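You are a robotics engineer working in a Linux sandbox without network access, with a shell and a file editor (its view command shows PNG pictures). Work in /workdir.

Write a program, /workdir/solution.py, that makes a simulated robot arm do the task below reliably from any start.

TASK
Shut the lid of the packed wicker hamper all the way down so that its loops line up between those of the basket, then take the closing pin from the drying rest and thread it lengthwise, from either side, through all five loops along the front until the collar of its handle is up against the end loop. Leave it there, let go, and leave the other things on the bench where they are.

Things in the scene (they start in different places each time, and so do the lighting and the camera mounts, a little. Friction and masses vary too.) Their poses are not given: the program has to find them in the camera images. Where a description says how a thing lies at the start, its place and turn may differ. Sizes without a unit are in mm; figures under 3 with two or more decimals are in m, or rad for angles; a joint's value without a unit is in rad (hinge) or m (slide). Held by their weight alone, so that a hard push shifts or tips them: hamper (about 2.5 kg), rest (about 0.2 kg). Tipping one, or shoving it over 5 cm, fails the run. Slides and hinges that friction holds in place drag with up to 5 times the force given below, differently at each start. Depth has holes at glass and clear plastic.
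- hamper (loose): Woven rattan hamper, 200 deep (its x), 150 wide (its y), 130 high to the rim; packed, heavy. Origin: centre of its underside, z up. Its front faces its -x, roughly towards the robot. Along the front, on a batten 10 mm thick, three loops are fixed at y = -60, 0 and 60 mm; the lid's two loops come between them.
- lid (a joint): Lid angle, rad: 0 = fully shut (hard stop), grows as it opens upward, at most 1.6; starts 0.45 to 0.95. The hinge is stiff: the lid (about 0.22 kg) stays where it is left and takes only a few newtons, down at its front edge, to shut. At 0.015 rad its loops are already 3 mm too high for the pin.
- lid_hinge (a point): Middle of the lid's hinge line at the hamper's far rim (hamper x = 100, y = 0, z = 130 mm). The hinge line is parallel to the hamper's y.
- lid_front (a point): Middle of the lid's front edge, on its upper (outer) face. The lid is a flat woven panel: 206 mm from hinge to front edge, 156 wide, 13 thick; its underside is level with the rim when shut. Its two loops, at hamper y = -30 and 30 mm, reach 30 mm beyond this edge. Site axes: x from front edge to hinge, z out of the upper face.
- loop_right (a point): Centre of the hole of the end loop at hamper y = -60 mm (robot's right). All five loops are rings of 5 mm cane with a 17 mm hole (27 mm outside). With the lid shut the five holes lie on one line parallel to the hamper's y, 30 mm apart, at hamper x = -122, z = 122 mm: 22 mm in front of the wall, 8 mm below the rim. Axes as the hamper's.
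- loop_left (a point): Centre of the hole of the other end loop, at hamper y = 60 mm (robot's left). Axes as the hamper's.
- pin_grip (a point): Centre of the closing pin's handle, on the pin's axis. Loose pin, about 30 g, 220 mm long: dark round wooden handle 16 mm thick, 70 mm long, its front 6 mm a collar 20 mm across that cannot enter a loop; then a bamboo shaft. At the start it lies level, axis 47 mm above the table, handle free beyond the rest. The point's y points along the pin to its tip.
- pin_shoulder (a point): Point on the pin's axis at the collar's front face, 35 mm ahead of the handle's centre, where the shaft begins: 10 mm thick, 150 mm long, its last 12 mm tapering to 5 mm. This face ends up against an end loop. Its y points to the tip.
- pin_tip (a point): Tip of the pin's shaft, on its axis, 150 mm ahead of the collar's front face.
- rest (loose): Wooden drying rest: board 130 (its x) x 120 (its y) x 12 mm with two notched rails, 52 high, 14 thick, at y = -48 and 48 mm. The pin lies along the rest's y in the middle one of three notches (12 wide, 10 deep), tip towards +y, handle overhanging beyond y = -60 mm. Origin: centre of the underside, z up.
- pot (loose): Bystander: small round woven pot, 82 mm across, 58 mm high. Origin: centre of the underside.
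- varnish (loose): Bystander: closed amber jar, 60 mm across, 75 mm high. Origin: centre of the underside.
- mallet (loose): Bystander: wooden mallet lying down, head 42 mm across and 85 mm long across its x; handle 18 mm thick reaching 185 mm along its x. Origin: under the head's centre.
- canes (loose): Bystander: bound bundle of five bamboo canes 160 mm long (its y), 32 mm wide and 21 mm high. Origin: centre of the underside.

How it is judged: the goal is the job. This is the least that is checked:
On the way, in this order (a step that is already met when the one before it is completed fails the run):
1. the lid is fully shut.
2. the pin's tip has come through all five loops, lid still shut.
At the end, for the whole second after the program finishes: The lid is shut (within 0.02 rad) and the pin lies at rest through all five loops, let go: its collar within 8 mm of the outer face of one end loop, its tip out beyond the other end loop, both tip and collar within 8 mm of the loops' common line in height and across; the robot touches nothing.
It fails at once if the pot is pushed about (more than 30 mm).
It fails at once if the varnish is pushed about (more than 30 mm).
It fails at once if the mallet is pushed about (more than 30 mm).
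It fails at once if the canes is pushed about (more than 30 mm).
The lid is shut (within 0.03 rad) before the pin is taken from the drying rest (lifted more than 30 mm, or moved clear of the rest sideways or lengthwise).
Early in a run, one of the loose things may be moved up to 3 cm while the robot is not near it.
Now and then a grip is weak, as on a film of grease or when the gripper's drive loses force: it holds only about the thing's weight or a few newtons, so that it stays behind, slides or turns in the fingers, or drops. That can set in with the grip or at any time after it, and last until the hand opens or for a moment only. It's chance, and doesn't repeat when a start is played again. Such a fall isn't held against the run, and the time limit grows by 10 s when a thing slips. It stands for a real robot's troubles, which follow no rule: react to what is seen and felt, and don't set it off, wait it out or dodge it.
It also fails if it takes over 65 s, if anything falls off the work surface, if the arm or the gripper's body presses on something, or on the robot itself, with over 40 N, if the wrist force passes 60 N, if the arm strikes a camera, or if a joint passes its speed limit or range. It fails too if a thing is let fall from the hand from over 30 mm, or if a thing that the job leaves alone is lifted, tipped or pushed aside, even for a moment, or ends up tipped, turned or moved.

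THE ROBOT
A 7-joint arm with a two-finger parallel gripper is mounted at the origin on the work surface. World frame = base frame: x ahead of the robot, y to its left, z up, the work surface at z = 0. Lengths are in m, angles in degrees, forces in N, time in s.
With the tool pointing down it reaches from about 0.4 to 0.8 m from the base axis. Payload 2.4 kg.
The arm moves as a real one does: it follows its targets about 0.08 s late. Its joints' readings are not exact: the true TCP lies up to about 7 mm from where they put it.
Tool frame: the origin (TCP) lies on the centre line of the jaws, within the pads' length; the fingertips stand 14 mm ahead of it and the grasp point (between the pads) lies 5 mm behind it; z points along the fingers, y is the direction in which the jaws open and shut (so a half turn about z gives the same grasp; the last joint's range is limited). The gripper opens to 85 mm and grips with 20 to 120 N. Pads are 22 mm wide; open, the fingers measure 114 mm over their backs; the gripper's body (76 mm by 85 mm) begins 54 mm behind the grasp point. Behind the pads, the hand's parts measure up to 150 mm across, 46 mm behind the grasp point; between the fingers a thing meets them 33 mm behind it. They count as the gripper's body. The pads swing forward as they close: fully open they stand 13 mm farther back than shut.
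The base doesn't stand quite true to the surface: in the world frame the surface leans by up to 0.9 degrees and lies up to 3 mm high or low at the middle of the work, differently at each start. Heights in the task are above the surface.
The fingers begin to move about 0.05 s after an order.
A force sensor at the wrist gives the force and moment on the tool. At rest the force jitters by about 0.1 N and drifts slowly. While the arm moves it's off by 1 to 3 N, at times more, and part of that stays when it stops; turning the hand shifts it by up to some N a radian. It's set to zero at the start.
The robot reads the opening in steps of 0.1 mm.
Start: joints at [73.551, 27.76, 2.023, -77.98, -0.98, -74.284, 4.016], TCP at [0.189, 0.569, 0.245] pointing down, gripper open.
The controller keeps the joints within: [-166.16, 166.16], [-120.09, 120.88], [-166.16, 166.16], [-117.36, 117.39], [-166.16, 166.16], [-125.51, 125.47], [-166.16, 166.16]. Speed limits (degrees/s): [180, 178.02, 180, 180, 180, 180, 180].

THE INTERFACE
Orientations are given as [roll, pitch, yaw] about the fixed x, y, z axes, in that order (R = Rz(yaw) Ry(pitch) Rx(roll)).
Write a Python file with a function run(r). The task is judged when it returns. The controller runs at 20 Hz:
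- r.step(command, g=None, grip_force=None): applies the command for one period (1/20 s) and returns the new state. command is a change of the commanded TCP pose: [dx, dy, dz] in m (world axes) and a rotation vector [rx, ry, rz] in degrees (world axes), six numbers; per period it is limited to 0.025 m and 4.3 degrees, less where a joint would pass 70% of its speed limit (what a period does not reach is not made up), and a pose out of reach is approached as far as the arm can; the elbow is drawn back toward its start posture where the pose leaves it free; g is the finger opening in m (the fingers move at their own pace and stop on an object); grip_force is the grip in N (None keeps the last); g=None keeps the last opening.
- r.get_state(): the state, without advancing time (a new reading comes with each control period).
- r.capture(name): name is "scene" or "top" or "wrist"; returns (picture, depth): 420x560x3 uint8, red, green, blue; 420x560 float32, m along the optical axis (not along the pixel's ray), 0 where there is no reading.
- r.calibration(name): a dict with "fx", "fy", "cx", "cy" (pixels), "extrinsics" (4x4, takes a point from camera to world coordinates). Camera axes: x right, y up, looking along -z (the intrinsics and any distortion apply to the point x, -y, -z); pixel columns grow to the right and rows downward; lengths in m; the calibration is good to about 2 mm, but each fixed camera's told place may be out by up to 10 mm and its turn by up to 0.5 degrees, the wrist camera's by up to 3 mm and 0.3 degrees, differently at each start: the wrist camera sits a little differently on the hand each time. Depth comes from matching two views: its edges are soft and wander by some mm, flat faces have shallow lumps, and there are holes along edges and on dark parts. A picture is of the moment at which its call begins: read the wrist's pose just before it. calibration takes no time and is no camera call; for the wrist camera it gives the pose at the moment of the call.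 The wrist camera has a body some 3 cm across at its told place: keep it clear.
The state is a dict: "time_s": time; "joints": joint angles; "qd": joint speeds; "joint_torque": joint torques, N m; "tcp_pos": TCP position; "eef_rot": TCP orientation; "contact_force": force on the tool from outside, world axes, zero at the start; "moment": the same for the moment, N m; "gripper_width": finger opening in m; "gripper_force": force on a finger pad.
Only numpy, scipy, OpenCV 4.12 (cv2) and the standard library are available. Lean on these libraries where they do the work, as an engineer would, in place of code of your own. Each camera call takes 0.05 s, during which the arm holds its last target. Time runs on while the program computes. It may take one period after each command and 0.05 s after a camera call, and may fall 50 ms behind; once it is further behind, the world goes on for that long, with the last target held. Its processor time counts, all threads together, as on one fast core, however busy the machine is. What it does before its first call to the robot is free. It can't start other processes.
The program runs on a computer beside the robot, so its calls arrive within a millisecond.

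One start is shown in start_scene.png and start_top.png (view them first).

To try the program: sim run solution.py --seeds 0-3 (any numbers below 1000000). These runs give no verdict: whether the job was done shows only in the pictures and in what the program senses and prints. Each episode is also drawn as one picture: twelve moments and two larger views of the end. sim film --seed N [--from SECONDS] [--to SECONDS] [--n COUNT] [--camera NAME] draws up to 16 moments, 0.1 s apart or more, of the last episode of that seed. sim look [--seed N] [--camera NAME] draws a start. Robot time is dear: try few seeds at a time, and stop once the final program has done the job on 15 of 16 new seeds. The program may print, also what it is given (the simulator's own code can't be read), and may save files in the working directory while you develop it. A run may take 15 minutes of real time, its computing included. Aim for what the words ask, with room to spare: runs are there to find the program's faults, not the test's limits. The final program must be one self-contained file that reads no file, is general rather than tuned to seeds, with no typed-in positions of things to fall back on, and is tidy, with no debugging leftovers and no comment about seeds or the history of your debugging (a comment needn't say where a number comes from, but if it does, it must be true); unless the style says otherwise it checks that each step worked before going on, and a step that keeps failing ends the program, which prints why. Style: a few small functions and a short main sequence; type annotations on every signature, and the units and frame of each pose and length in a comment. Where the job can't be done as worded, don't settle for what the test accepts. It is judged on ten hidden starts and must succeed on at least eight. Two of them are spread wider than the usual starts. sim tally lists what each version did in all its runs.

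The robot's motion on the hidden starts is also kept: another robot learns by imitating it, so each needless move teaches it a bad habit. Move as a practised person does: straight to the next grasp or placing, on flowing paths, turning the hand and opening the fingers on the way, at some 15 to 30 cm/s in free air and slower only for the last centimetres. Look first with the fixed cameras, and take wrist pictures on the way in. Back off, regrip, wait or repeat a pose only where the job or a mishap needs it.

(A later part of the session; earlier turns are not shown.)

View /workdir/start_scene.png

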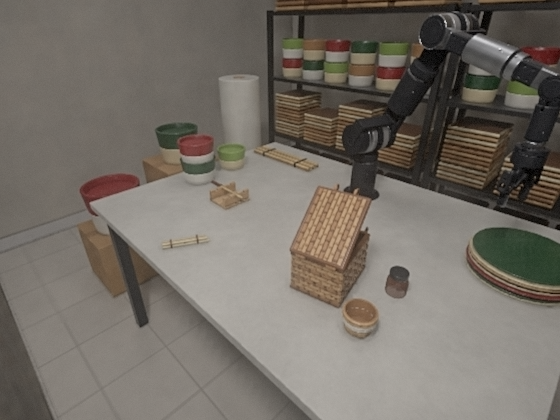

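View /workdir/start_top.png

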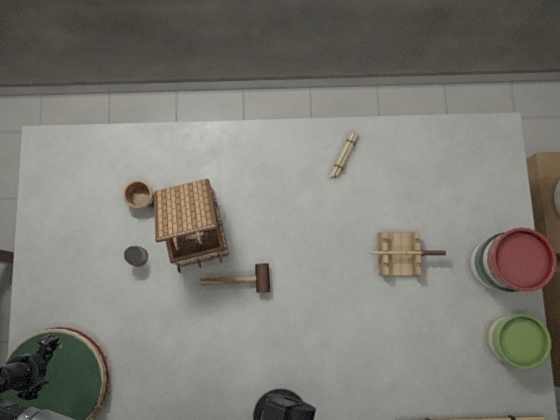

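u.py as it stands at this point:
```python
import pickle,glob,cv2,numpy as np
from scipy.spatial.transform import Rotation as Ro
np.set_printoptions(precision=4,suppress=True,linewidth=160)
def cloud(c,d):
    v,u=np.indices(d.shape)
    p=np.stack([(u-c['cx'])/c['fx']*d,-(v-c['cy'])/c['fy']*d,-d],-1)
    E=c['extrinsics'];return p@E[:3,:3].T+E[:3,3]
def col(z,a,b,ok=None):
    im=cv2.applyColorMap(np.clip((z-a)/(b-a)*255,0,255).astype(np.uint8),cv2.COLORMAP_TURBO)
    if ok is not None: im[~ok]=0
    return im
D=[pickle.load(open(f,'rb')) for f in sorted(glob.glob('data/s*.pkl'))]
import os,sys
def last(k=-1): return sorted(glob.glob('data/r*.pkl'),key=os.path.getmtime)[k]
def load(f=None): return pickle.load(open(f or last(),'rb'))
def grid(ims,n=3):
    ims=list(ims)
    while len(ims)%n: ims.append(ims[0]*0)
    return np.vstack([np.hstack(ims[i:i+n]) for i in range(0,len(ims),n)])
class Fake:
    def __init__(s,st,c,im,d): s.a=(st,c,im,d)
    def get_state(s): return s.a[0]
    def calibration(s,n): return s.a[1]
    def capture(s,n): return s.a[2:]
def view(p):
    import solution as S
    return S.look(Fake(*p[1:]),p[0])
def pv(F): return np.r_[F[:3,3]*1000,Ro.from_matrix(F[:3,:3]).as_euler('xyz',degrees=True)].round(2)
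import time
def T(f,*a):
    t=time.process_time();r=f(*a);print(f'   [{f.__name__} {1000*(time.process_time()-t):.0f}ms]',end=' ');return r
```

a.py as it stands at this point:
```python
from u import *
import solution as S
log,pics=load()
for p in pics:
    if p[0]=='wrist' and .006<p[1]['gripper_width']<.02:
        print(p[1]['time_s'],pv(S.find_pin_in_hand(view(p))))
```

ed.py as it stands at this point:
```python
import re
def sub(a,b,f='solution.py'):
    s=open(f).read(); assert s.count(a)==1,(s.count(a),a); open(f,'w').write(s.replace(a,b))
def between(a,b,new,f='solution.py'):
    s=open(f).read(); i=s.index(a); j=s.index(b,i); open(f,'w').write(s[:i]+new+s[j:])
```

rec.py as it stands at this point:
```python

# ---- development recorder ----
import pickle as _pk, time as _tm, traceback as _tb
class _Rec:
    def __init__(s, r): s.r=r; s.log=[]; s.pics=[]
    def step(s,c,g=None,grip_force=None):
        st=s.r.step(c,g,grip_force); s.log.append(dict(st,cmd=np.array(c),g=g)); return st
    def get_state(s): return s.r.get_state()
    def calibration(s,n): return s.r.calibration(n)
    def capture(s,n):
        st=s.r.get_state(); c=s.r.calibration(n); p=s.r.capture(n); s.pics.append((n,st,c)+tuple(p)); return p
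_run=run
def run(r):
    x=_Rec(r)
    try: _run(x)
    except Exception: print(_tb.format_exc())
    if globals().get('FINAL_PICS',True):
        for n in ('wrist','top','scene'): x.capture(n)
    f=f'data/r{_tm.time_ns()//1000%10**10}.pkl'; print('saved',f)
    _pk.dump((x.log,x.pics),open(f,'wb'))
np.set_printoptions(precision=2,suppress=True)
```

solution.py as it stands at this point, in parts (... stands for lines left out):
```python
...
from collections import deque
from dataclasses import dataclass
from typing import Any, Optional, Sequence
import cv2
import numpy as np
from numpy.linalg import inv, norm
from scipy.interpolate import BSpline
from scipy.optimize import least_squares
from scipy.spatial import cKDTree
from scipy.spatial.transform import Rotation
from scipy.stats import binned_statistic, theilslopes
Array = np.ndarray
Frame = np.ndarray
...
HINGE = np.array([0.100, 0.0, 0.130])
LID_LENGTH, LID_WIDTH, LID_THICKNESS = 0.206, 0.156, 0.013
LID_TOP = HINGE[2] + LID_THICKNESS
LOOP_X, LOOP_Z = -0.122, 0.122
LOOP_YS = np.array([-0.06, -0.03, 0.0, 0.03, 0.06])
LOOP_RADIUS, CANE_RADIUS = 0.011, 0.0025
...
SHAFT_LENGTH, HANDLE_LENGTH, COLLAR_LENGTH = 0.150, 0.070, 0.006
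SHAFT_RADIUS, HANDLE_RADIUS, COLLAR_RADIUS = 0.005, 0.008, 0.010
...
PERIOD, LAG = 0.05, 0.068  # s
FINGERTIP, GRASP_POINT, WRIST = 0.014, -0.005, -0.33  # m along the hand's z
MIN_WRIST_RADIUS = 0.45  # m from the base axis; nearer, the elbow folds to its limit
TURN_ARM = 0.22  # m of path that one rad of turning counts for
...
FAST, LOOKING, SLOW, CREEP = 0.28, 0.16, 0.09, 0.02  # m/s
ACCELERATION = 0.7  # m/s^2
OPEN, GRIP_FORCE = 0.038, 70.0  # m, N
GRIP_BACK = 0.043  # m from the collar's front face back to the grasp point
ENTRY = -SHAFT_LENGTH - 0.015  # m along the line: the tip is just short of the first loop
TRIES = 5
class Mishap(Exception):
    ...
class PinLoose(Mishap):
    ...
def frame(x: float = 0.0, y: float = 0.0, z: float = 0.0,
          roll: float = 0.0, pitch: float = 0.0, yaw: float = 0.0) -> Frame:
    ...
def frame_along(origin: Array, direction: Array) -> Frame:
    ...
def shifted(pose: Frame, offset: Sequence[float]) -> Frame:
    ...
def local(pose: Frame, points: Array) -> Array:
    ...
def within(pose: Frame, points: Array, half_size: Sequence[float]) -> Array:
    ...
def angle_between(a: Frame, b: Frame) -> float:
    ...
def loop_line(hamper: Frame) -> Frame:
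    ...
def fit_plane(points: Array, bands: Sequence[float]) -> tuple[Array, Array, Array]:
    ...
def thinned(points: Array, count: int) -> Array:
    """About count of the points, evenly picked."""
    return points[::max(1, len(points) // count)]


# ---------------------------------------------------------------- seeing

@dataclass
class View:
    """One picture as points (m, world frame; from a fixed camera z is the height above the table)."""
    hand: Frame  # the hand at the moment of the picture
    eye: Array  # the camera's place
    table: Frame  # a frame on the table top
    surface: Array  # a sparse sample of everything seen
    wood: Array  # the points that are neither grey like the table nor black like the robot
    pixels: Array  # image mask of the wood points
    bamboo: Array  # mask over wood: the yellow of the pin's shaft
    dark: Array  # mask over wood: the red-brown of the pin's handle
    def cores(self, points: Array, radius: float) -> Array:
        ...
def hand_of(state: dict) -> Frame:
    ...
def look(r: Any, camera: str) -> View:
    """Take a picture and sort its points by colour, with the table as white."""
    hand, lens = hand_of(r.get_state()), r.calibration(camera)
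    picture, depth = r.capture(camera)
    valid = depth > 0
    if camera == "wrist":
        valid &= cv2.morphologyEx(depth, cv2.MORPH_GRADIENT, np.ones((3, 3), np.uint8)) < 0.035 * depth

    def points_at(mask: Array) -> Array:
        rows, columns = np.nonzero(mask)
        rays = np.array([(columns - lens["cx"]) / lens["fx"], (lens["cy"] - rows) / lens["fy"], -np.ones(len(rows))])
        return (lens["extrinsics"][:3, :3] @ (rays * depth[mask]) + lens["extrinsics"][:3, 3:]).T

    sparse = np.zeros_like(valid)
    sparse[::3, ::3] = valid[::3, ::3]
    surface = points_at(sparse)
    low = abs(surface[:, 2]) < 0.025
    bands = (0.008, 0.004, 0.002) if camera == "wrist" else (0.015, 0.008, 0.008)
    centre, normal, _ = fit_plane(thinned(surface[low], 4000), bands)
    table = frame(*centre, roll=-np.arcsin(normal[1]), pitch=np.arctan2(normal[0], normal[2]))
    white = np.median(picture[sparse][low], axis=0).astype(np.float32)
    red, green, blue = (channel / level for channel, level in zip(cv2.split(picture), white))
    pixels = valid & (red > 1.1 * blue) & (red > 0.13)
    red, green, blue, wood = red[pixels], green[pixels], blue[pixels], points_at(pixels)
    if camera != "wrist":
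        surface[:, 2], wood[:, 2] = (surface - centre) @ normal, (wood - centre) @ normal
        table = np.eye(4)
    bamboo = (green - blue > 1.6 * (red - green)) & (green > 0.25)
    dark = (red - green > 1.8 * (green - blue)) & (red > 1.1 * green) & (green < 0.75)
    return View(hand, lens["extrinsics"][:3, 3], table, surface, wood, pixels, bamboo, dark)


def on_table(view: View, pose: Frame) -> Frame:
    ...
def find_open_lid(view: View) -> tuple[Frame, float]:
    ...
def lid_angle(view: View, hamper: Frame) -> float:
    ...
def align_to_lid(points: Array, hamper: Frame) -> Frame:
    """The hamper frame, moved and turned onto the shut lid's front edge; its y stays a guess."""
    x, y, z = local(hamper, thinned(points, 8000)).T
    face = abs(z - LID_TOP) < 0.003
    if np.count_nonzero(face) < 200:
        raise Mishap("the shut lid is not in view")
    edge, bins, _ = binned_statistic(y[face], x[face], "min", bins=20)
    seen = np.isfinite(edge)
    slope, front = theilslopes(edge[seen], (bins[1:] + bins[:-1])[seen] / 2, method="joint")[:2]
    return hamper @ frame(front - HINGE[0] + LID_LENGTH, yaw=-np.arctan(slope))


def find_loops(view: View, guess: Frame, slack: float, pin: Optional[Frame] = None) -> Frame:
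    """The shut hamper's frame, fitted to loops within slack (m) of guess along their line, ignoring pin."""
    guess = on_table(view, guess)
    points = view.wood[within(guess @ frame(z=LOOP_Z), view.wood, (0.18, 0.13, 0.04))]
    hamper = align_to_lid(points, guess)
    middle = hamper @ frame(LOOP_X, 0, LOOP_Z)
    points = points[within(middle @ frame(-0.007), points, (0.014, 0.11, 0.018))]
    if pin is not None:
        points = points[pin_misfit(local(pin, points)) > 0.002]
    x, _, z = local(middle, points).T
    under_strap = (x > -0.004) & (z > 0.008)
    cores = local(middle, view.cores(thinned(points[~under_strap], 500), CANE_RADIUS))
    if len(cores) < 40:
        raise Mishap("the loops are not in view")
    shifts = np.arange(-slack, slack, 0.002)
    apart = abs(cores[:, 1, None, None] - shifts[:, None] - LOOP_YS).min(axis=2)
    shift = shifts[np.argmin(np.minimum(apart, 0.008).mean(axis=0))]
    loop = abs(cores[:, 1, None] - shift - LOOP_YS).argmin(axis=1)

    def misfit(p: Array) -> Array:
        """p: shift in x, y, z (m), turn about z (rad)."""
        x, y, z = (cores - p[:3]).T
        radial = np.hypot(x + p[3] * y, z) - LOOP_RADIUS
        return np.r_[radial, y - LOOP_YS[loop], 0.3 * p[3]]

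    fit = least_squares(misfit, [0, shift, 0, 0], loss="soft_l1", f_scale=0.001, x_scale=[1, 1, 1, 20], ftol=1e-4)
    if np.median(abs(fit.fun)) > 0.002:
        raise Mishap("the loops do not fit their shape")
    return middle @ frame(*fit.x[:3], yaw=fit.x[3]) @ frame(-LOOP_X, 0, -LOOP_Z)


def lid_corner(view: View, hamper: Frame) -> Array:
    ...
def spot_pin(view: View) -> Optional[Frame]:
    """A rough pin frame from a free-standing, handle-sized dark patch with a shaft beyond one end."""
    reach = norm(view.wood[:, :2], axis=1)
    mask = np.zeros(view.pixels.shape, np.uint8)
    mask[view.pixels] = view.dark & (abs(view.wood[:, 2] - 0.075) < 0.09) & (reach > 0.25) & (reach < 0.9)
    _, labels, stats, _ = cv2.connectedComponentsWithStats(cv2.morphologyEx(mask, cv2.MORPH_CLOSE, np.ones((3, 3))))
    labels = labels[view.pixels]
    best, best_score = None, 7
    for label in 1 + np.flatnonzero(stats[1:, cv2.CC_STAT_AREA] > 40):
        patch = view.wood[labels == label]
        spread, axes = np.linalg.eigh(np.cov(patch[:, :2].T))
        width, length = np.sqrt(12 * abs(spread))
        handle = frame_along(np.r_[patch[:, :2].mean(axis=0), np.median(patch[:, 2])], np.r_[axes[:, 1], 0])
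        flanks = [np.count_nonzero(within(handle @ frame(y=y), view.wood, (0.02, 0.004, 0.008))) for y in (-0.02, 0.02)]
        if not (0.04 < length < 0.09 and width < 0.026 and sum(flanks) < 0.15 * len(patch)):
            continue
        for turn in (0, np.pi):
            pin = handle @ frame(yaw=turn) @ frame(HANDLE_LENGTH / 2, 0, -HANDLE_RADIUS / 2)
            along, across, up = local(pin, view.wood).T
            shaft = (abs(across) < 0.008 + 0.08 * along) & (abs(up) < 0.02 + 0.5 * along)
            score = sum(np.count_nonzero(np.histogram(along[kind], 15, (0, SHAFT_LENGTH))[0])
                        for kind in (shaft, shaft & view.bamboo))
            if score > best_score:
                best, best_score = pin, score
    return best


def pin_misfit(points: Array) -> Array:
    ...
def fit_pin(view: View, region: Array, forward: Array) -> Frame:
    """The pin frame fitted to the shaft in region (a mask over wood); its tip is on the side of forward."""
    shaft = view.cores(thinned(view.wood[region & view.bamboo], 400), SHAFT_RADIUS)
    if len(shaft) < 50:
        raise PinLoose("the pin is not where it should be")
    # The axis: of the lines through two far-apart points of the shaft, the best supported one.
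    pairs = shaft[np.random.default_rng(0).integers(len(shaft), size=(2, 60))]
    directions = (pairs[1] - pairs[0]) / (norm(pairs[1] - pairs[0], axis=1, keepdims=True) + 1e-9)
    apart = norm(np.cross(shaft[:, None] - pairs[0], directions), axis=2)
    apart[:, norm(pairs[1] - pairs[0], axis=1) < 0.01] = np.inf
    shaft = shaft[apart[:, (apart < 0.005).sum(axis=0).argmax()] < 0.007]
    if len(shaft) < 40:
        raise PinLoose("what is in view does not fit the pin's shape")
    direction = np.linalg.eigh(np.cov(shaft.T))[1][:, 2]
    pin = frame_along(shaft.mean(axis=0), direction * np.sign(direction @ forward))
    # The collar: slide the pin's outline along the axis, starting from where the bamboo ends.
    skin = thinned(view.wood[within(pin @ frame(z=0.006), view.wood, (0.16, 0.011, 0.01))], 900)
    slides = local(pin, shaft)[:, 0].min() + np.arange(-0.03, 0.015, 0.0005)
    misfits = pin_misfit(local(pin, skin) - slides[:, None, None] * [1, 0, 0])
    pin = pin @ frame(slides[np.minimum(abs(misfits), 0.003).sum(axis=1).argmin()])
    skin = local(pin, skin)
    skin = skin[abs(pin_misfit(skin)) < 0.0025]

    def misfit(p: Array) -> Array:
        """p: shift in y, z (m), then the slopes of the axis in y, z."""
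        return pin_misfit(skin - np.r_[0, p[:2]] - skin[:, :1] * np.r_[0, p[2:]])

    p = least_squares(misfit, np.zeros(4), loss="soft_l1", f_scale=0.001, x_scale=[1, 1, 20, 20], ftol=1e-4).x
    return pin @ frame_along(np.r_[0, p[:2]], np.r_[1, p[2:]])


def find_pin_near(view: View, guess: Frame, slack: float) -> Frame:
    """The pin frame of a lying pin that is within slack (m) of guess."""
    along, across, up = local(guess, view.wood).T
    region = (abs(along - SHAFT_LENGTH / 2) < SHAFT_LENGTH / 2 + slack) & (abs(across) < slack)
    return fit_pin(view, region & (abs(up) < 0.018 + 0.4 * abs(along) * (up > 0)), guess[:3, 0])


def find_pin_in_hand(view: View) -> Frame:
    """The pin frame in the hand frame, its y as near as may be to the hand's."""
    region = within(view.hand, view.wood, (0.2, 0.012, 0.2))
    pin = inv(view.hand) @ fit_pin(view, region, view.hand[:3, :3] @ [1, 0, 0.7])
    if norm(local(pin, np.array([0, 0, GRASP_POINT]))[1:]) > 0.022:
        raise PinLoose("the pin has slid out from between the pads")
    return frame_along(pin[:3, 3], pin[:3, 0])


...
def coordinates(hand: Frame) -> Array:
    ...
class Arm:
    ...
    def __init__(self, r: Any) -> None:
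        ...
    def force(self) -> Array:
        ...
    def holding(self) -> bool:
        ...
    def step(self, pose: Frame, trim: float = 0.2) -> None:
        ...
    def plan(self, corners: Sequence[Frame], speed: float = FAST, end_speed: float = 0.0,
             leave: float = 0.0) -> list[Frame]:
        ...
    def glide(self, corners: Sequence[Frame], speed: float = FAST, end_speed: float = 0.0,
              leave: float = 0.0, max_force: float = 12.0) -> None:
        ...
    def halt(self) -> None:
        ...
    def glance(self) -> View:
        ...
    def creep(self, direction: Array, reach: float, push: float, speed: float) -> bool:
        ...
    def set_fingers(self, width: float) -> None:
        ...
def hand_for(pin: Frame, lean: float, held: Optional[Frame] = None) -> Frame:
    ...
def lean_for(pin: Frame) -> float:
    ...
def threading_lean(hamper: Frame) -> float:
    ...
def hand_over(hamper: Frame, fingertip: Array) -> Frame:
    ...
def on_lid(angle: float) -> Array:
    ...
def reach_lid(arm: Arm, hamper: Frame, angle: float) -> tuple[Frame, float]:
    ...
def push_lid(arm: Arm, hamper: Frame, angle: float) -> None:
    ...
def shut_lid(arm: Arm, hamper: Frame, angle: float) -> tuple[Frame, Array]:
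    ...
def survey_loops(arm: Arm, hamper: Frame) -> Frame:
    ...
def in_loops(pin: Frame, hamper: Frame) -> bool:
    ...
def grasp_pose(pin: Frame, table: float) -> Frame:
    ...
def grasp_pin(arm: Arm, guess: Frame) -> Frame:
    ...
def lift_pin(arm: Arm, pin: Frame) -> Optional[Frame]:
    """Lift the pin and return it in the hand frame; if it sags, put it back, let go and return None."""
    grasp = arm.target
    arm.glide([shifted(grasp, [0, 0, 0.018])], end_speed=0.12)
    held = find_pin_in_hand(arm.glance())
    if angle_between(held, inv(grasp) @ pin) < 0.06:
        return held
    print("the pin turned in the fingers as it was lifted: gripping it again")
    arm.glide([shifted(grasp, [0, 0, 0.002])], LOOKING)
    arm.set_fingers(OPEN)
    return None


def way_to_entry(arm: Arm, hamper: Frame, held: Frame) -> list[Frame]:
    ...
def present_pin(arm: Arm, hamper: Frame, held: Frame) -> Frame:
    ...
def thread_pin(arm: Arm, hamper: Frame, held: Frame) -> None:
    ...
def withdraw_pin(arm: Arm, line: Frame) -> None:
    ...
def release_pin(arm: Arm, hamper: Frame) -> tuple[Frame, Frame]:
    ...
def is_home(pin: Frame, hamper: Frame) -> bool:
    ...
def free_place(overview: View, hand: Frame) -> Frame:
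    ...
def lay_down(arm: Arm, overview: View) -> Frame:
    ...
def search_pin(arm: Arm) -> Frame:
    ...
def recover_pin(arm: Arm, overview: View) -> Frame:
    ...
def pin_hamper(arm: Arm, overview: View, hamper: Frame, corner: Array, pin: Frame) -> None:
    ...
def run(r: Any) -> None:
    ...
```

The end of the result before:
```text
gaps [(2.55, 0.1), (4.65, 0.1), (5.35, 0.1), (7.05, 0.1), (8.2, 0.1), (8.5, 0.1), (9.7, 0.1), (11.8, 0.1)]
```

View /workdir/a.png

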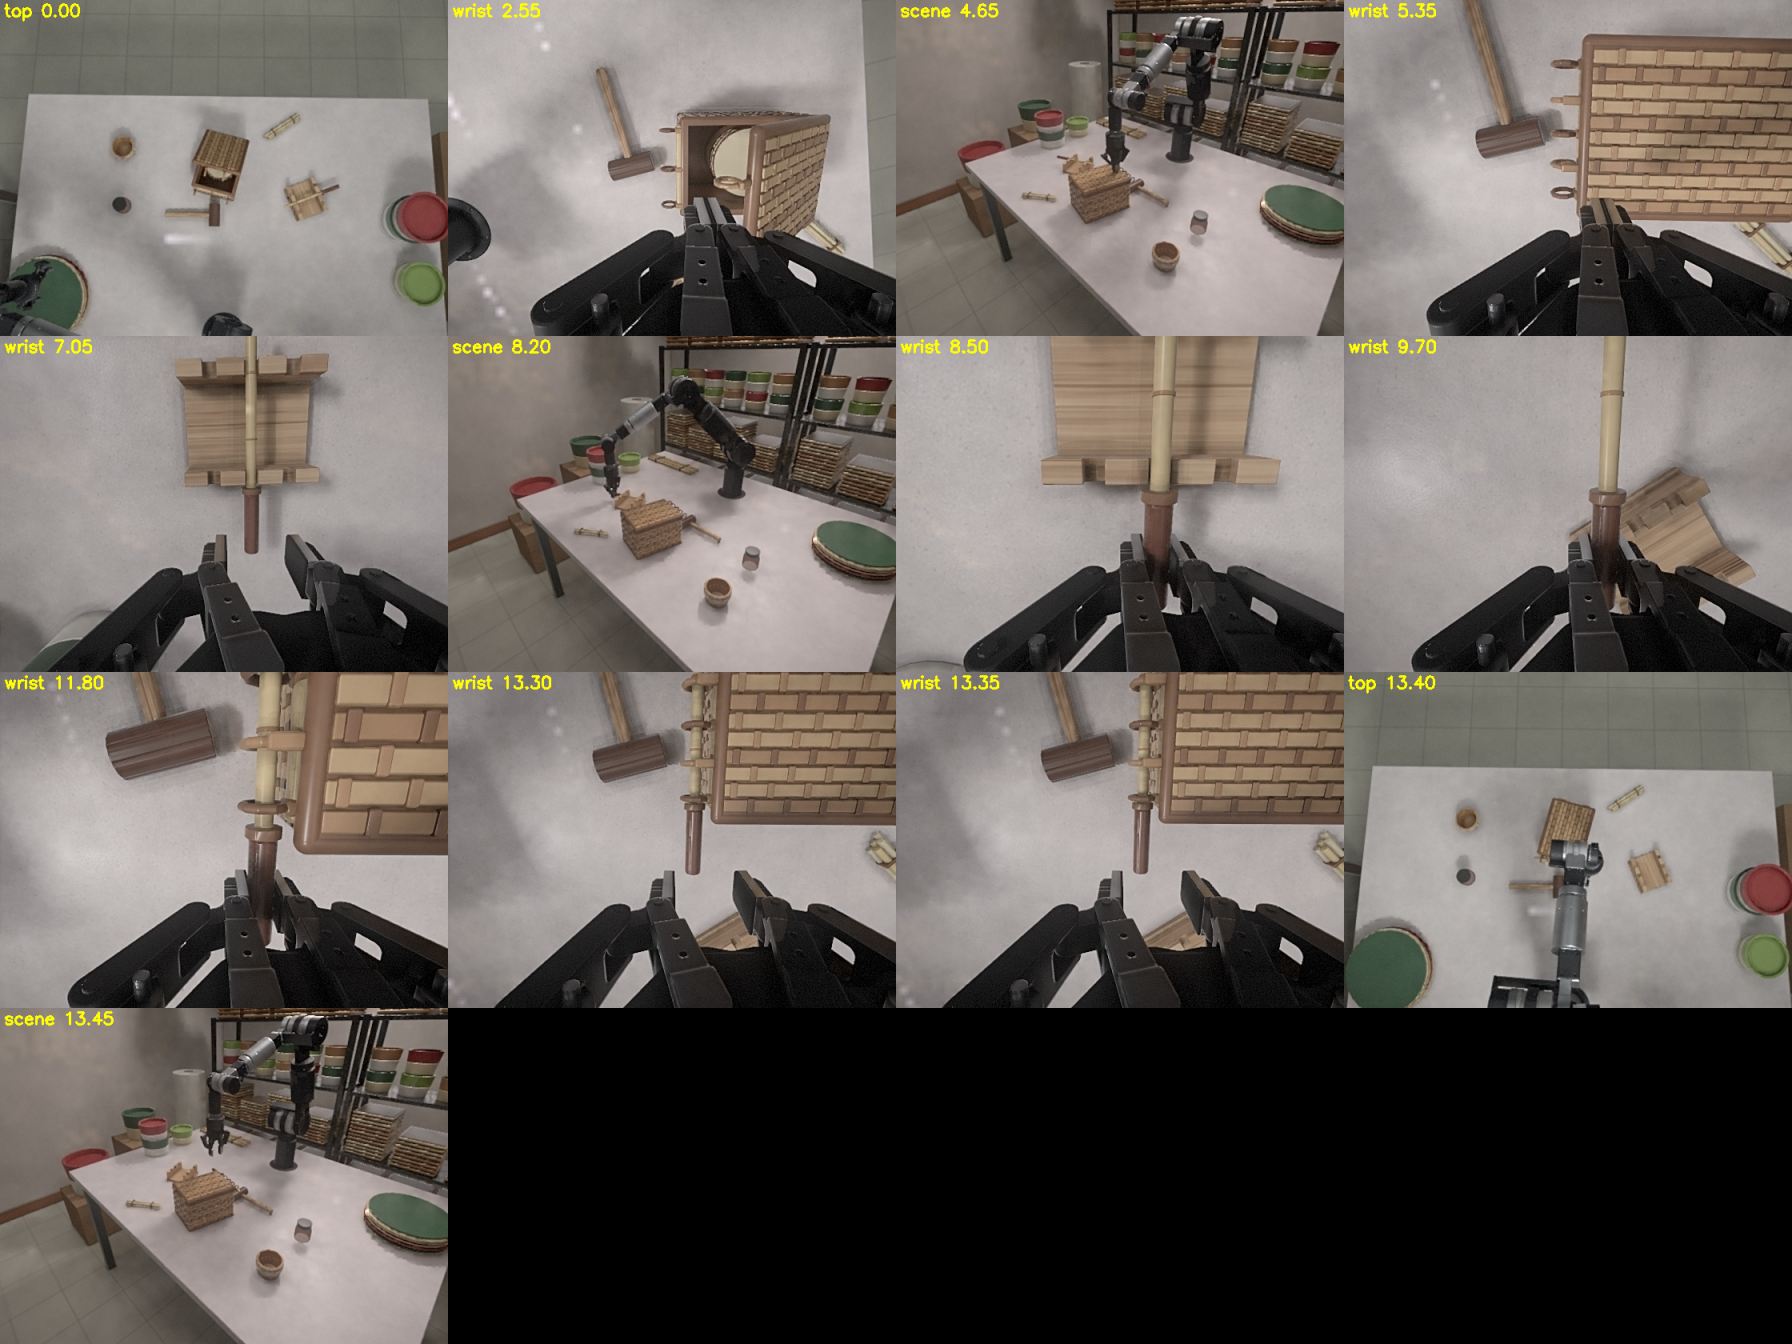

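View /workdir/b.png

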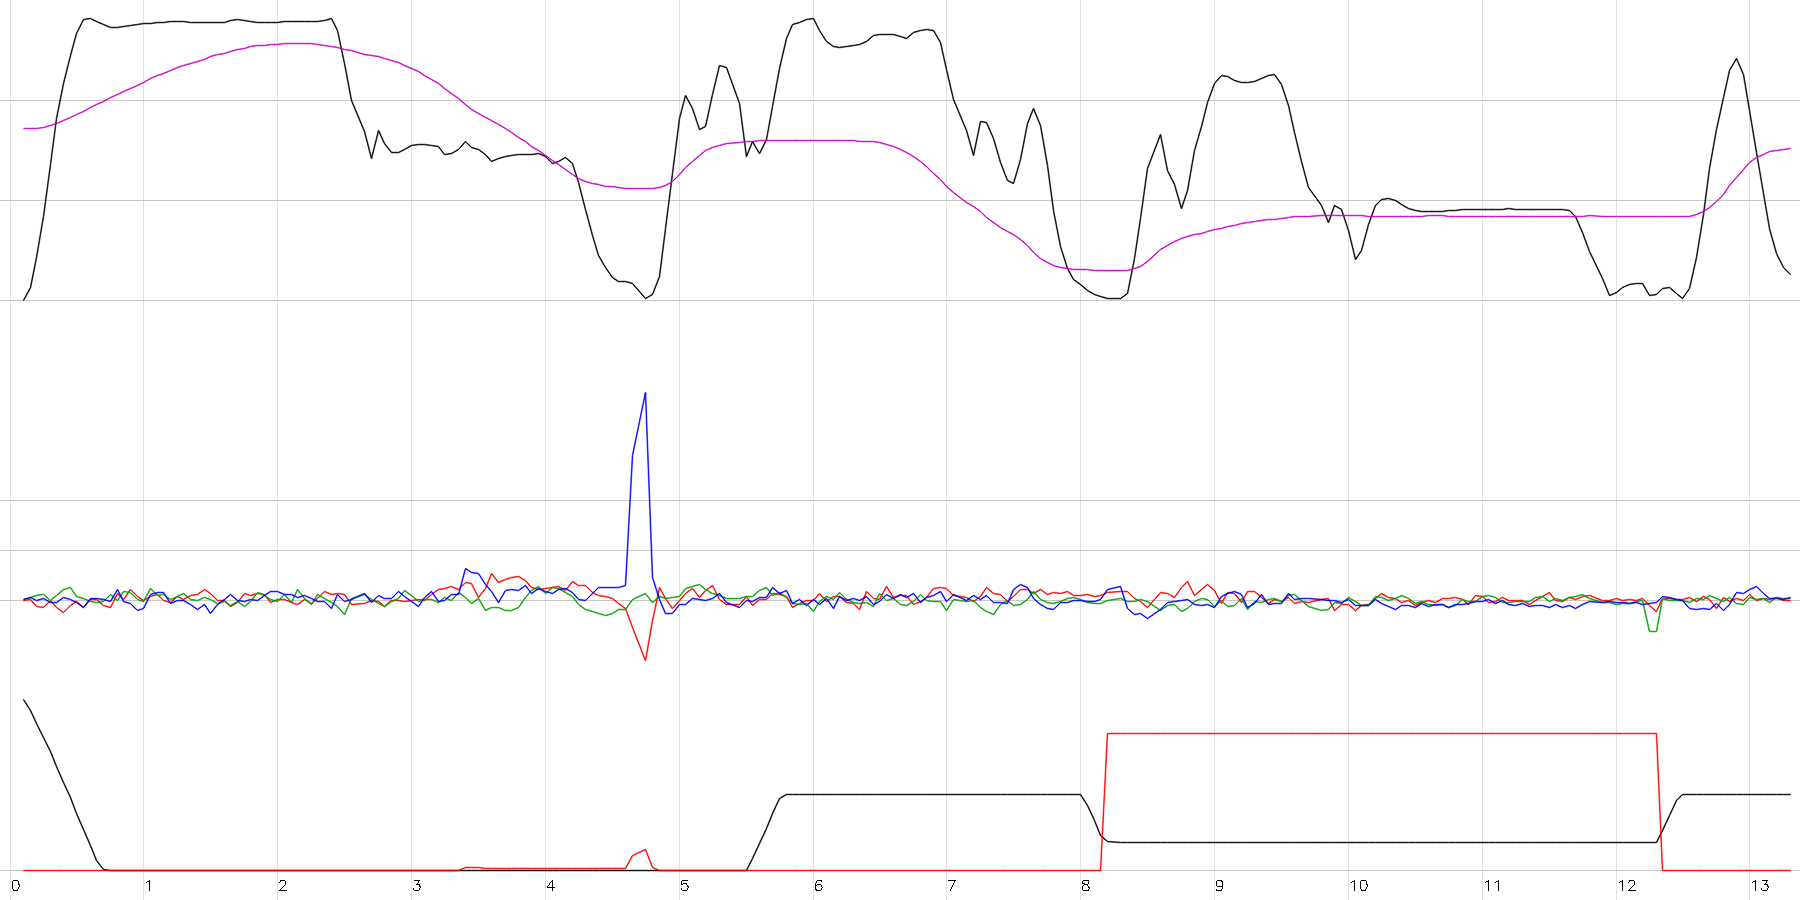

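```bash
cd /workdir; cat > a.py <<'E'
from u import *
import solution as S
o=[]
for f in sorted(glob.glob('data/r78*.pkl')):
    log,pics=load(f);V=[view(p) for p in pics]
    h,a=S.find_open_lid(V[1]);g=S.find_loops(V[3],h,.014);L=S.loop_line(g);held=S.find_pin_in_hand(V[7])
    tips=np.array([S.local(L,(S.hand_of(s)@held@S.frame(.15))[:3,3])*1000 for s in log if V and pics[7][1]['time_s']<s['time_s']<pics[8][1]['time_s']])
    print(f,tips[tips[:,0]>-12][:14:2].round(1).tolist())
    for i in (9,10):
        pin=S.find_pin_near(V[i],L,.012);g2=S.find_loops(V[i],g,.014,pin);print(pv(np.linalg.inv(L)@pin),pv(np.linalg.inv(L)@S.loop_line(g2)))
    P=S.local(g,V[9].wood)-[S.LOOP_X,0,S.LOOP_Z];k=(abs(P)<[.035,.14,.035]).all(1);P=P[k]*1000;B=V[9].bamboo[k]
    im=np.zeros((400,1900,3),np.uint8)
    for m,c in ((B,(0,255,255)),(~B,(255,255,255))):
        Q=P[m];im[(200-Q[:,2]*5).astype(int),(200+Q[:,0]*5).astype(int)]=c;im[(200-Q[:,0]*5).astype(int),(1150+Q[:,1]*5).astype(int)]=c
    o.append(im)
cv2.imwrite('b.png',grid(o,1))
E
OMP_NUM_THREADS=1 python3 a.py
```

View /workdir/b.png

```text
data/r7809086079.pkl [[-9.4, -1.6, -0.1], [-2.2, 0.1, -0.2], [6.0, 0.4, 0.1], [15.1, -0.1, 0.3], [24.5, -0.2, 0.1], [33.6, -0.1, -0.0], [42.4, -0.0, -0.1]]
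[-0.16  1.62 -4.04 -0.95 -0.15 -0.51] [-0.33  1.15 -0.49 -0.03 -0.04 -0.63]
[-1.29  1.56 -4.04 -0.95 -0.18 -0.62] [-0.43  2.64 -1.73 -0.03 -0.03 -0.9 ]
data/r7811334785.pkl [[-11.4, 0.3, -0.1], [-6.0, -0.4, -0.3], [2.9, -0.5, -0.6], [13.0, 0.1, -0.4], [22.3, 0.2, -0.1], [31.0, 0.1, 0.1], [39.7, 0.1, 0.0]]
[-1.27  0.53 -4.36  0.44 -0.19 -0.19] [ 0.02  0.56 -0.5  -0.01 -0.04 -0.52]
[-0.36  0.63 -4.42  0.44 -0.18 -0.28] [-0.08  4.32 -3.23 -0.02 -0.03 -1.24]
data/r7811701795.pkl [[-10.3, 0.6, 0.5], [-4.6, -0.0, -0.3], [4.9, -1.3, -0.6], [14.9, -0.5, -0.9], [24.2, 0.4, -0.6], [33.1, 0.4, -0.1], [41.9, 0.2, 0.2]]
[-1.97  0.33 -4.12 -0.84 -0.1  -0.11] [-0.07  7.38 -3.16 -0.02 -0.02 -3.61]
[-1.4   0.32 -4.16 -0.84 -0.12  0.04] [-0.09  3.32 -2.19 -0.02 -0.01 -1.22]
data/r7816239014.pkl [[-11.0, 2.5, -0.2], [-5.0, 1.4, -0.3], [2.9, -0.2, -0.3], [12.2, -0.5, -0.3], [21.5, -0.4, -0.4], [30.5, -0.1, -0.4], [39.2, 0.1, -0.3]]
[ 0.27  0.8  -3.77 -0.24 -0.19 -0.99] [-0.    0.52 -0.23 -0.02 -0.01 -0.38]
[ 1.3   0.9  -3.7  -0.23 -0.17 -0.95] [-0.01  0.37 -0.15 -0.02 -0.01 -0.32]
```

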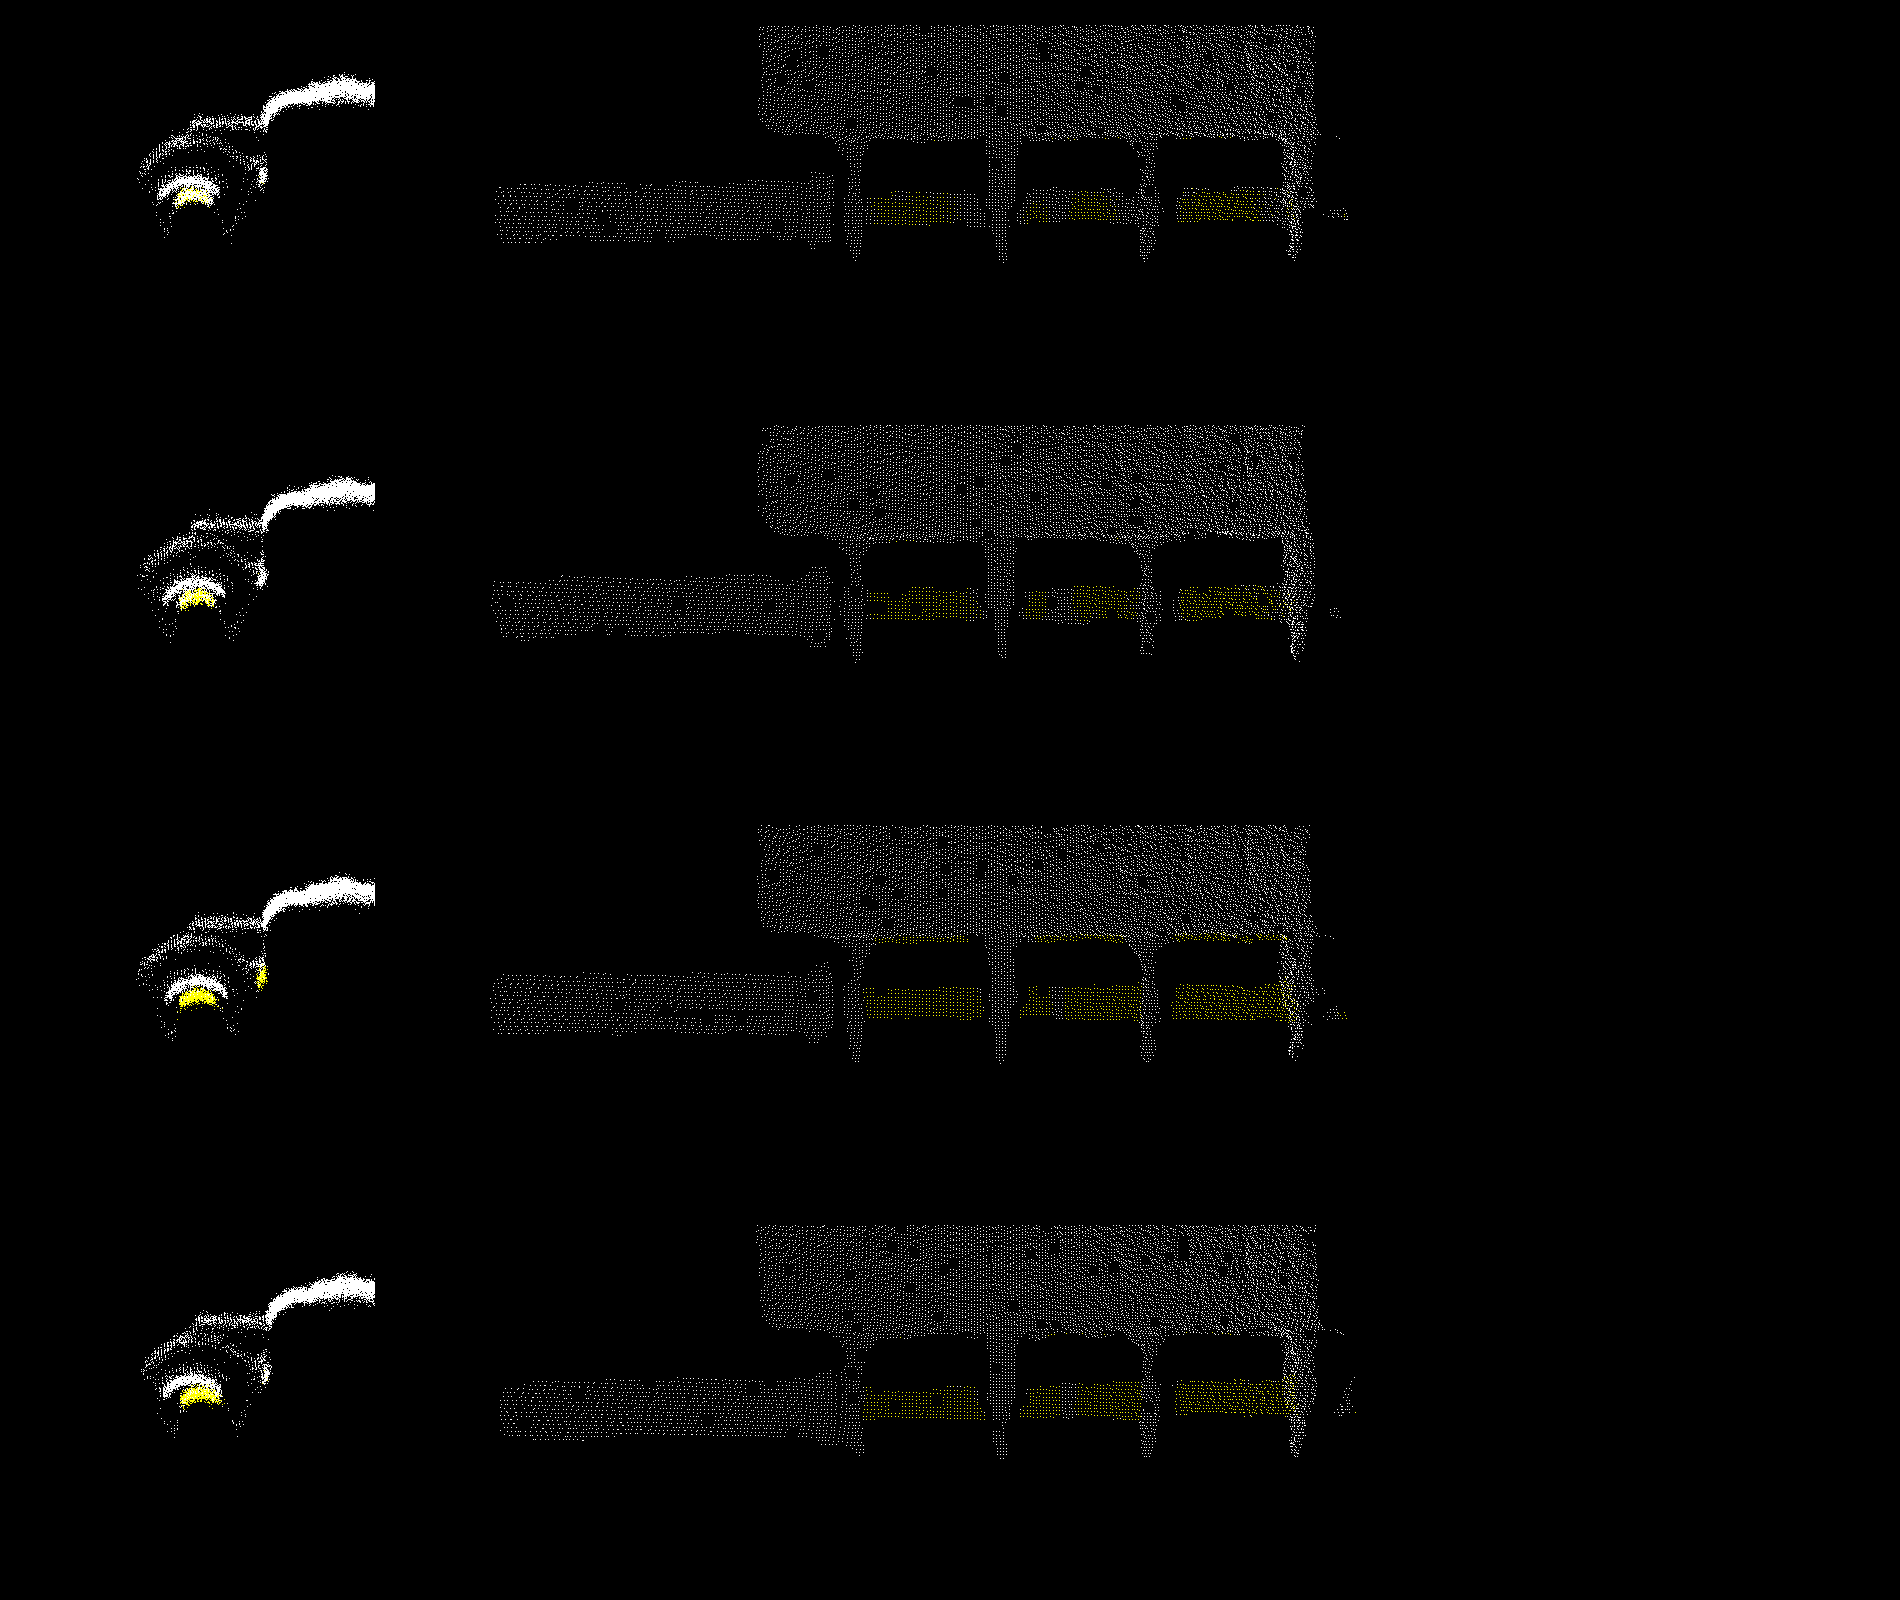

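```bash
cd /workdir; python3 - <<'E'
from ed import *
sub("frame(front - HINGE[0] + LID_LENGTH, yaw","frame(front - HINGE[0] + LID_LENGTH + 0.003, yaw")
sub("middle @ frame(-0.007), points, (0.014, 0.11, 0.018)","middle @ frame(-0.005), points, (0.015, 0.11, 0.018)")
sub("    loop = abs(cores[:, 1, None]","    cores = cores[abs(cores[:, 1, None] - shift - LOOP_YS).min(axis=1) < 0.005]\n    loop = abs(cores[:, 1, None]")
sub("0.3 * p[3]]","0.6 * p[3]]")
sub("[0, 0, 0.018])], end_speed=0.12","[0, 0, 0.028])], end_speed=0.12")
E
cat > a.py <<'E'
from u import *
import solution as S
for f in sorted(glob.glob('data/r78*.pkl')):
    log,pics=load(f);V=[view(p) for p in pics]
    h,a=S.find_open_lid(V[1]);g=S.find_loops(V[3],h,.014);L=S.loop_line(g);print(f,pv(L))
    for i in (3,8,9,10):
        pin=None if i==3 else S.find_pin_near(V[i],L,.012)
        g2=S.find_loops(V[i],g,.014,pin);al=S.align_to_lid(V[i].wood,S.on_table(V[i],g));print('  ',pv(np.linalg.inv(L)@S.loop_line(g2)),pv(np.linalg.inv(L)@S.loop_line(al)))
    for i in (4,6,7,8,9):
        v=V[i];pin=S.find_pin_near(v,S.spot_pin(V[0]),.055) if i==4 else S.find_pin_near(v,L,.012) if i==9 else v.hand@S.find_pin_in_hand(v)
        P=S.local(pin,v.wood);on=(abs(S.pin_misfit(P))<.002);im=pics[i][3].astype(float)
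        Pw=cloud(pics[i][2],pics[i][4]);w=np.median(im[(abs(Pw[...,2])<.02)],0);c=im[v.pixels]/w
        hue=np.degrees(np.arctan2(c[:,1]-c[:,2],c[:,0]-c[:,1]))
        oth=~on&(abs(P[:,1])<.05)
        print('    ',i,'shaft',np.percentile(hue[on&(P[:,0]>.005)],[10,50,90]).round(0),'handle',np.percentile(hue[on&(P[:,0]<-.008)],[10,50,90]).round(0),'other',np.percentile(hue[oth],[10,50,90,98]).round(0),w)
E
OMP_NUM_THREADS=1 python3 a.py
```

```text
data/r7809086079.pkl [530.9   -8.53 122.38   0.95  -0.31 106.18]
   [-0.04  0.04  0.02  0.    0.   -0.07] [ 0.15 -1.11 -0.59  0.    0.   -0.07]
   [-0.9  -0.14 -0.01 -0.04 -0.03  0.25] [-0.4  -0.57 -0.66 -0.04 -0.03  0.16]
   [-0.27  0.97 -0.21 -0.03 -0.04 -0.45] [ 0.2  -0.73 -0.44 -0.03 -0.03 -0.13]
   [-0.36  1.19 -0.43 -0.03 -0.03 -0.6 ] [ 1.39  0.03 -0.45 -0.03 -0.03 -0.68]
     4 shaft [54. 62. 64.] handle [17. 19. 22.] other [46. 50. 52. 53.] [170. 167. 166.]
     6 shaft [61. 63. 65.] handle [15. 19. 21.] other [48. 51. 53. 54.] [178. 174. 172.]
     7 shaft [60. 63. 64.] handle [15. 18. 21.] other [29. 47. 51. 52.] [168. 165. 163.]
     8 shaft [54. 62. 64.] handle [16. 19. 21.] other [32. 41. 51. 60.] [175. 172. 171.]
     9 shaft [49. 58. 60.] handle [15. 17. 18.] other [30. 39. 48. 51.] [163. 161. 159.]
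data/r7811334785.pkl [476.66  63.27 119.14  -0.45  -0.22  93.51]
   [ 0.   -0.01  0.01  0.    0.   -0.01] [-0.04 -0.99 -0.69  0.    0.    0.02]
   [-0.76 -0.12 -0.52 -0.03 -0.04 -0.19] [ 0.15 -0.81 -0.91 -0.03 -0.04 -0.11]
   [-0.04  0.05 -0.34 -0.01 -0.04 -0.12] [-0.07 -0.68 -0.71 -0.01 -0.04 -0.  ]
   [-0.02  0.49 -0.46 -0.02 -0.03 -0.13] [ 0.1  -1.06 -0.7  -0.02 -0.03 -0.08]
     4 shaft [51. 60. 63.] handle [14. 17. 21.] other [40. 44. 47. 49.] [149. 146. 140.]
     6 shaft [59. 65. 67.] handle [14. 18. 23.] other [44. 47. 50. 53.] [162. 157. 151.]
     7 shaft [57. 60. 62.] handle [13. 17. 21.] other [22. 42. 45. 60.] [147. 145. 139.]
     8 shaft [54. 61. 62.] handle [15. 18. 21.] other [28. 37. 48. 57.] [187. 184. 178.]
     9 shaft [52. 60. 62.] handle [15. 17. 20.] other [28. 37. 47. 50.] [166. 163. 157.]
data/r7811701795.pkl [489.17 -11.18 122.97   0.84   0.29  76.41]
   [-0.01  0.05  0.01 -0.    0.   -0.06] [ 0.01 -1.31 -0.54  0.    0.   -0.01]
   [-0.86 -0.26 -0.21 -0.03 -0.02 -0.1 ] [ 0.73 -0.63 -0.8  -0.03 -0.02 -0.36]
   [-0.14  0.7  -0.4  -0.02 -0.02 -0.23] [ 0.33 -0.87 -0.56 -0.02 -0.02 -0.18]
   [-0.27  0.68 -0.51 -0.02 -0.01 -0.24] [-0.92 -1.38 -0.54 -0.02 -0.01  0.42]
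     4 shaft [55. 68. 70.] handle [18. 20. 22.] other [45. 49. 53. 55.] [161. 155. 154.]
     6 shaft [65. 68. 70.] handle [16. 19. 22.] other [44. 48. 51. 53.] [174. 168. 166.]
     7 shaft [67. 69. 71.] handle [17. 21. 25.] other [25. 45. 51. 59.] [165. 159. 158.]
     8 shaft [65. 70. 71.] handle [16. 20. 24.] other [34. 44. 57. 68.] [180. 173. 172.]
     9 shaft [59. 67. 69.] handle [16. 18. 20.] other [31. 42. 55. 57.] [163. 157. 155.]
data/r7816239014.pkl [479.82  88.86 120.06   0.22  -0.64  76.59]
   [-0.04  0.16  0.   -0.    0.   -0.12] [-0.16 -1.22 -1.01 -0.    0.    0.08]
   [-0.55 -0.33  0.35 -0.02 -0.01 -0.04] [-1.05 -1.24 -0.73 -0.02 -0.01  0.48]
   [-0.13  0.04 -0.16 -0.02 -0.01 -0.01] [-0.78 -1.57 -0.9  -0.02 -0.01  0.35]
   [-0.04 -0.05 -0.17 -0.02 -0.01 -0.02] [-0.4  -1.37 -0.86 -0.02 -0.01  0.18]
     4 shaft [54. 62. 64.] handle [18. 19. 21.] other [44. 47. 49. 50.] [162. 160. 158.]
     6 shaft [61. 64. 65.] handle [17. 19. 21.] other [45. 48. 51. 52.] [173. 170. 168.]
     7 shaft [61. 63. 65.] handle [17. 19. 21.] other [16. 46. 50. 63.] [161. 159. 157.]
     8 shaft [55. 61. 63.] handle [17. 18. 20.] other [30. 40. 50. 58.] [193. 191. 188.]
     9 shaft [55. 61. 63.] handle [18. 19. 20.] other [31. 40. 50. 52.] [176. 174. 172.]
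```

```bash
cd /workdir; python3 - <<'E'
from ed import *
sub("    bamboo: Array  # mask over wood: the yellow of the pin's shaft\n","    hue: Array  # of each wood point: 0 is red, 90 is yellow; the pin's shaft is the yellowest wood\n")
sub("    bamboo = (green - blue > 1.6 * (red - green)) & (green > 0.25)\n    dark = (red - green > 1.8 * (green - blue)) & (red","    hue = np.degrees(np.arctan2(green - blue, red - green))\n    dark = (hue < 29) & (red")
sub("pixels, bamboo, dark)","pixels, hue, dark)")
sub("shaft & view.bamboo))","shaft & (view.hue > 55)))")
between("    shaft = view.cores(","    direction = np.linalg.eigh",'''    pale = region & (view.hue > 46)
    if np.count_nonzero(pale) < 80:
        raise PinLoose("the pin is not where it should be")
    bamboo = pale & (view.hue > np.percentile(view.hue[pale], 90) - 9)
    shaft = view.cores(thinned(view.wood[bamboo], 400), SHAFT_RADIUS)
    handle = view.cores(thinned(view.wood[region & view.dark], 100), HANDLE_RADIUS)
    # The axis: of the lines through two points of the shaft, the one that shaft and handle follow best.
    start, end = shaft[np.random.default_rng(0).integers(len(shaft), size=(2, 80))]
    spans = norm(end - start, axis=1)
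    directions = (end - start) / (spans[:, None] + 1e-9)
    apart = norm(np.cross(np.vstack([shaft, handle])[:, None] - start, directions), axis=2)
    apart[:, (spans < 0.01) | (abs(directions @ forward) < 0.5)] = np.inf
    shaft = shaft[apart[:len(shaft), (apart < 0.005).sum(axis=0).argmax()] < 0.007]
    if len(shaft) < 30:
        raise PinLoose("what is in view does not fit the pin's shape")
''')
sub("np.arange(-0.03, 0.015, 0.0005)","np.arange(-0.035, 0.03, 0.0007)")
sub("(a mask over wood); its tip is on the side of forward.","(a mask over wood); it points roughly along forward (unit).")
sub("@ [1, 0, 0.7])","@ [0.8, 0, 0.6])")
sub("region = (abs(along - SHAFT_LENGTH / 2) < SHAFT_LENGTH / 2 + slack) & (abs(across) < slack)","region = (along > -HANDLE_LENGTH - slack) & (along < SHAFT_LENGTH + slack) & (abs(across) < slack)")
sub("rec=","rec=",'rec.py') if 0 else 0
sub("        st=s.r.step(c,g,grip_force);","""        now=s.r.get_state(); t=now['time_s']; F=globals().get('FAULT')
        if F and g==0 and now['gripper_force']>40 and now['gripper_width']>.01 and not hasattr(s,'t0'): s.t0=t
        if F and hasattr(s,'t0') and not hasattr(s,'over'):
            if g>0: s.over=1
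            elif F[0]<=t-s.t0<F[0]+F[1]: g=F[2]
        st=s.r.step(c,g,grip_force);""",'rec.py')
E
OMP_NUM_THREADS=1 python3 a.py | grep -v shaft | head -10
cat > fault.sh <<'E'
#!/bin/bash
# fault.sh seed delay duration width
(cat solution.py rec.py; echo "FAULT=($2,$3,$4)") > dev_$1.py; sim run dev_$1.py --seeds $1 | grep -vE "DBG (angle|shift)|1 run"
E
chmod +x fault.sh; ./fault.sh 5 0.9 0.3 0.0159; ./fault.sh 6 0.9 30 0.0159;  ./fault.sh 7 0.9 0.4 0.03
```

```text
data/r7809086079.pkl [530.9   -8.53 122.38   0.95  -0.31 106.18]
   [-0.04  0.04  0.02  0.    0.   -0.07] [ 0.15 -1.11 -0.59  0.    0.   -0.07]
   [-0.9  -0.14 -0.01 -0.04 -0.03  0.25] [-0.4  -0.57 -0.66 -0.04 -0.03  0.16]
   [-0.35  1.28 -0.41 -0.03 -0.04 -0.54] [ 0.2  -0.73 -0.44 -0.03 -0.03 -0.13]
   [-0.36  1.14 -0.42 -0.03 -0.03 -0.59] [ 1.39  0.03 -0.45 -0.03 -0.03 -0.68]
data/r7811334785.pkl [476.66  63.27 119.14  -0.45  -0.22  93.51]
   [ 0.   -0.01  0.01  0.    0.   -0.01] [-0.04 -0.99 -0.69  0.    0.    0.02]
   [-0.76 -0.12 -0.52 -0.03 -0.04 -0.19] [ 0.15 -0.81 -0.91 -0.03 -0.04 -0.11]
   [-0.03  0.05 -0.34 -0.01 -0.04 -0.12] [-0.07 -0.68 -0.71 -0.01 -0.04 -0.  ]
   [ 0.    0.6  -0.52 -0.02 -0.03 -0.16] [ 0.1  -1.06 -0.7  -0.02 -0.03 -0.08]
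seed 5: ran (20.4 s)
  peaks (forces smoothed over 0.04 s; joint_speed as a share of its limit): {'wrist_N': 27.74, 'joint_speed': 0.34}
  printed:
    DBG pin [11.42 -1.24 -1.15] 0.8652696990673492
    DBG corner [0.22 0.26 0.  ]
    DBG held [35.    0.52 22.21] [45.12  0.14 35.31] 38.01013198814223
    the pin turned in the fingers on the way
    DBG held [34.56  0.55 22.  ] [45.1   0.04 35.34] 0.10669188956343771
    DBG mid [-6.96  1.58 -1.77] [53.04  1.8  -2.03] [-0.58 -1.44  1.94]
    DBG touch True 0.005271935770478991 0.016769922724038475
    the pin is not where it should be
    DBG pin [-0.23  1.6  -2.99] 1.009626155497809
    DBG corner [ 0.31  0.08 -0.  ]
    DBG mid [ 0.51  1.29 -4.  ] [60.49 -0.14 -3.52] [-0.17 -0.19 -0.37]
    DBG touch True -0.0006050048639433229 0.011838393757832445
    DBG home [ 1.6   1.23 -3.86] [151.59  -0.68  -3.49]
    done: the lid is shut and the pin is home
    saved data/r8004559147.pkl
seed 5 drawn, picture: /workdir/pics/film_20_5.png
seed 6: ran (14.05 s)
  peaks (forces smoothed over 0.04 s; joint_speed as a share of its limit): {'wrist_N': 27.48, 'joint_speed': 0.21}
  printed:
    the lid is still 0.197 rad open
    the lid is still 0.189 rad open
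    the lid is still 0.187 rad open
    stopped: the lid does not stay shut
    saved data/r8050777742.pkl
seed 6 drawn, picture: /workdir/pics/film_21_6.png
seed 7: ran (20.05 s)
  peaks (forces smoothed over 0.04 s; joint_speed as a share of its limit): {'wrist_N': 24.58, 'joint_speed': 0.36}
  printed:
    DBG pin [10.52 -0.45 -0.38] 2.13283144482259
    DBG corner [-0.32  0.27  0.  ]
    the pin has dropped from the fingers
    DBG pin [ -2.74   0.52 -12.16] 14.101651529943318
    DBG corner [-0.22 -0.22 -0.  ]
    DBG held [44.27 -1.29  5.06] [56.41 -0.17 10.03] 10.030644685733153
    the pin turned in the fingers on the way
    DBG held [44.26 -1.23  4.92] [56.44 -0.33  9.88] 0.2217802756510623
    DBG mid [-6.68  0.13  0.67] [53.32  0.2   0.45] [-1.16  0.03 -0.64]
    DBG touch True 0.0048472787900157265 0.02045444625061893
    DBG home [-1.65  0.35 -3.82] [148.35  -0.82  -3.55]
    done: the lid is shut and the pin is home
    saved data/r8125052415.pkl
seed 7 drawn, picture: /workdir/pics/film_22_7.png
```

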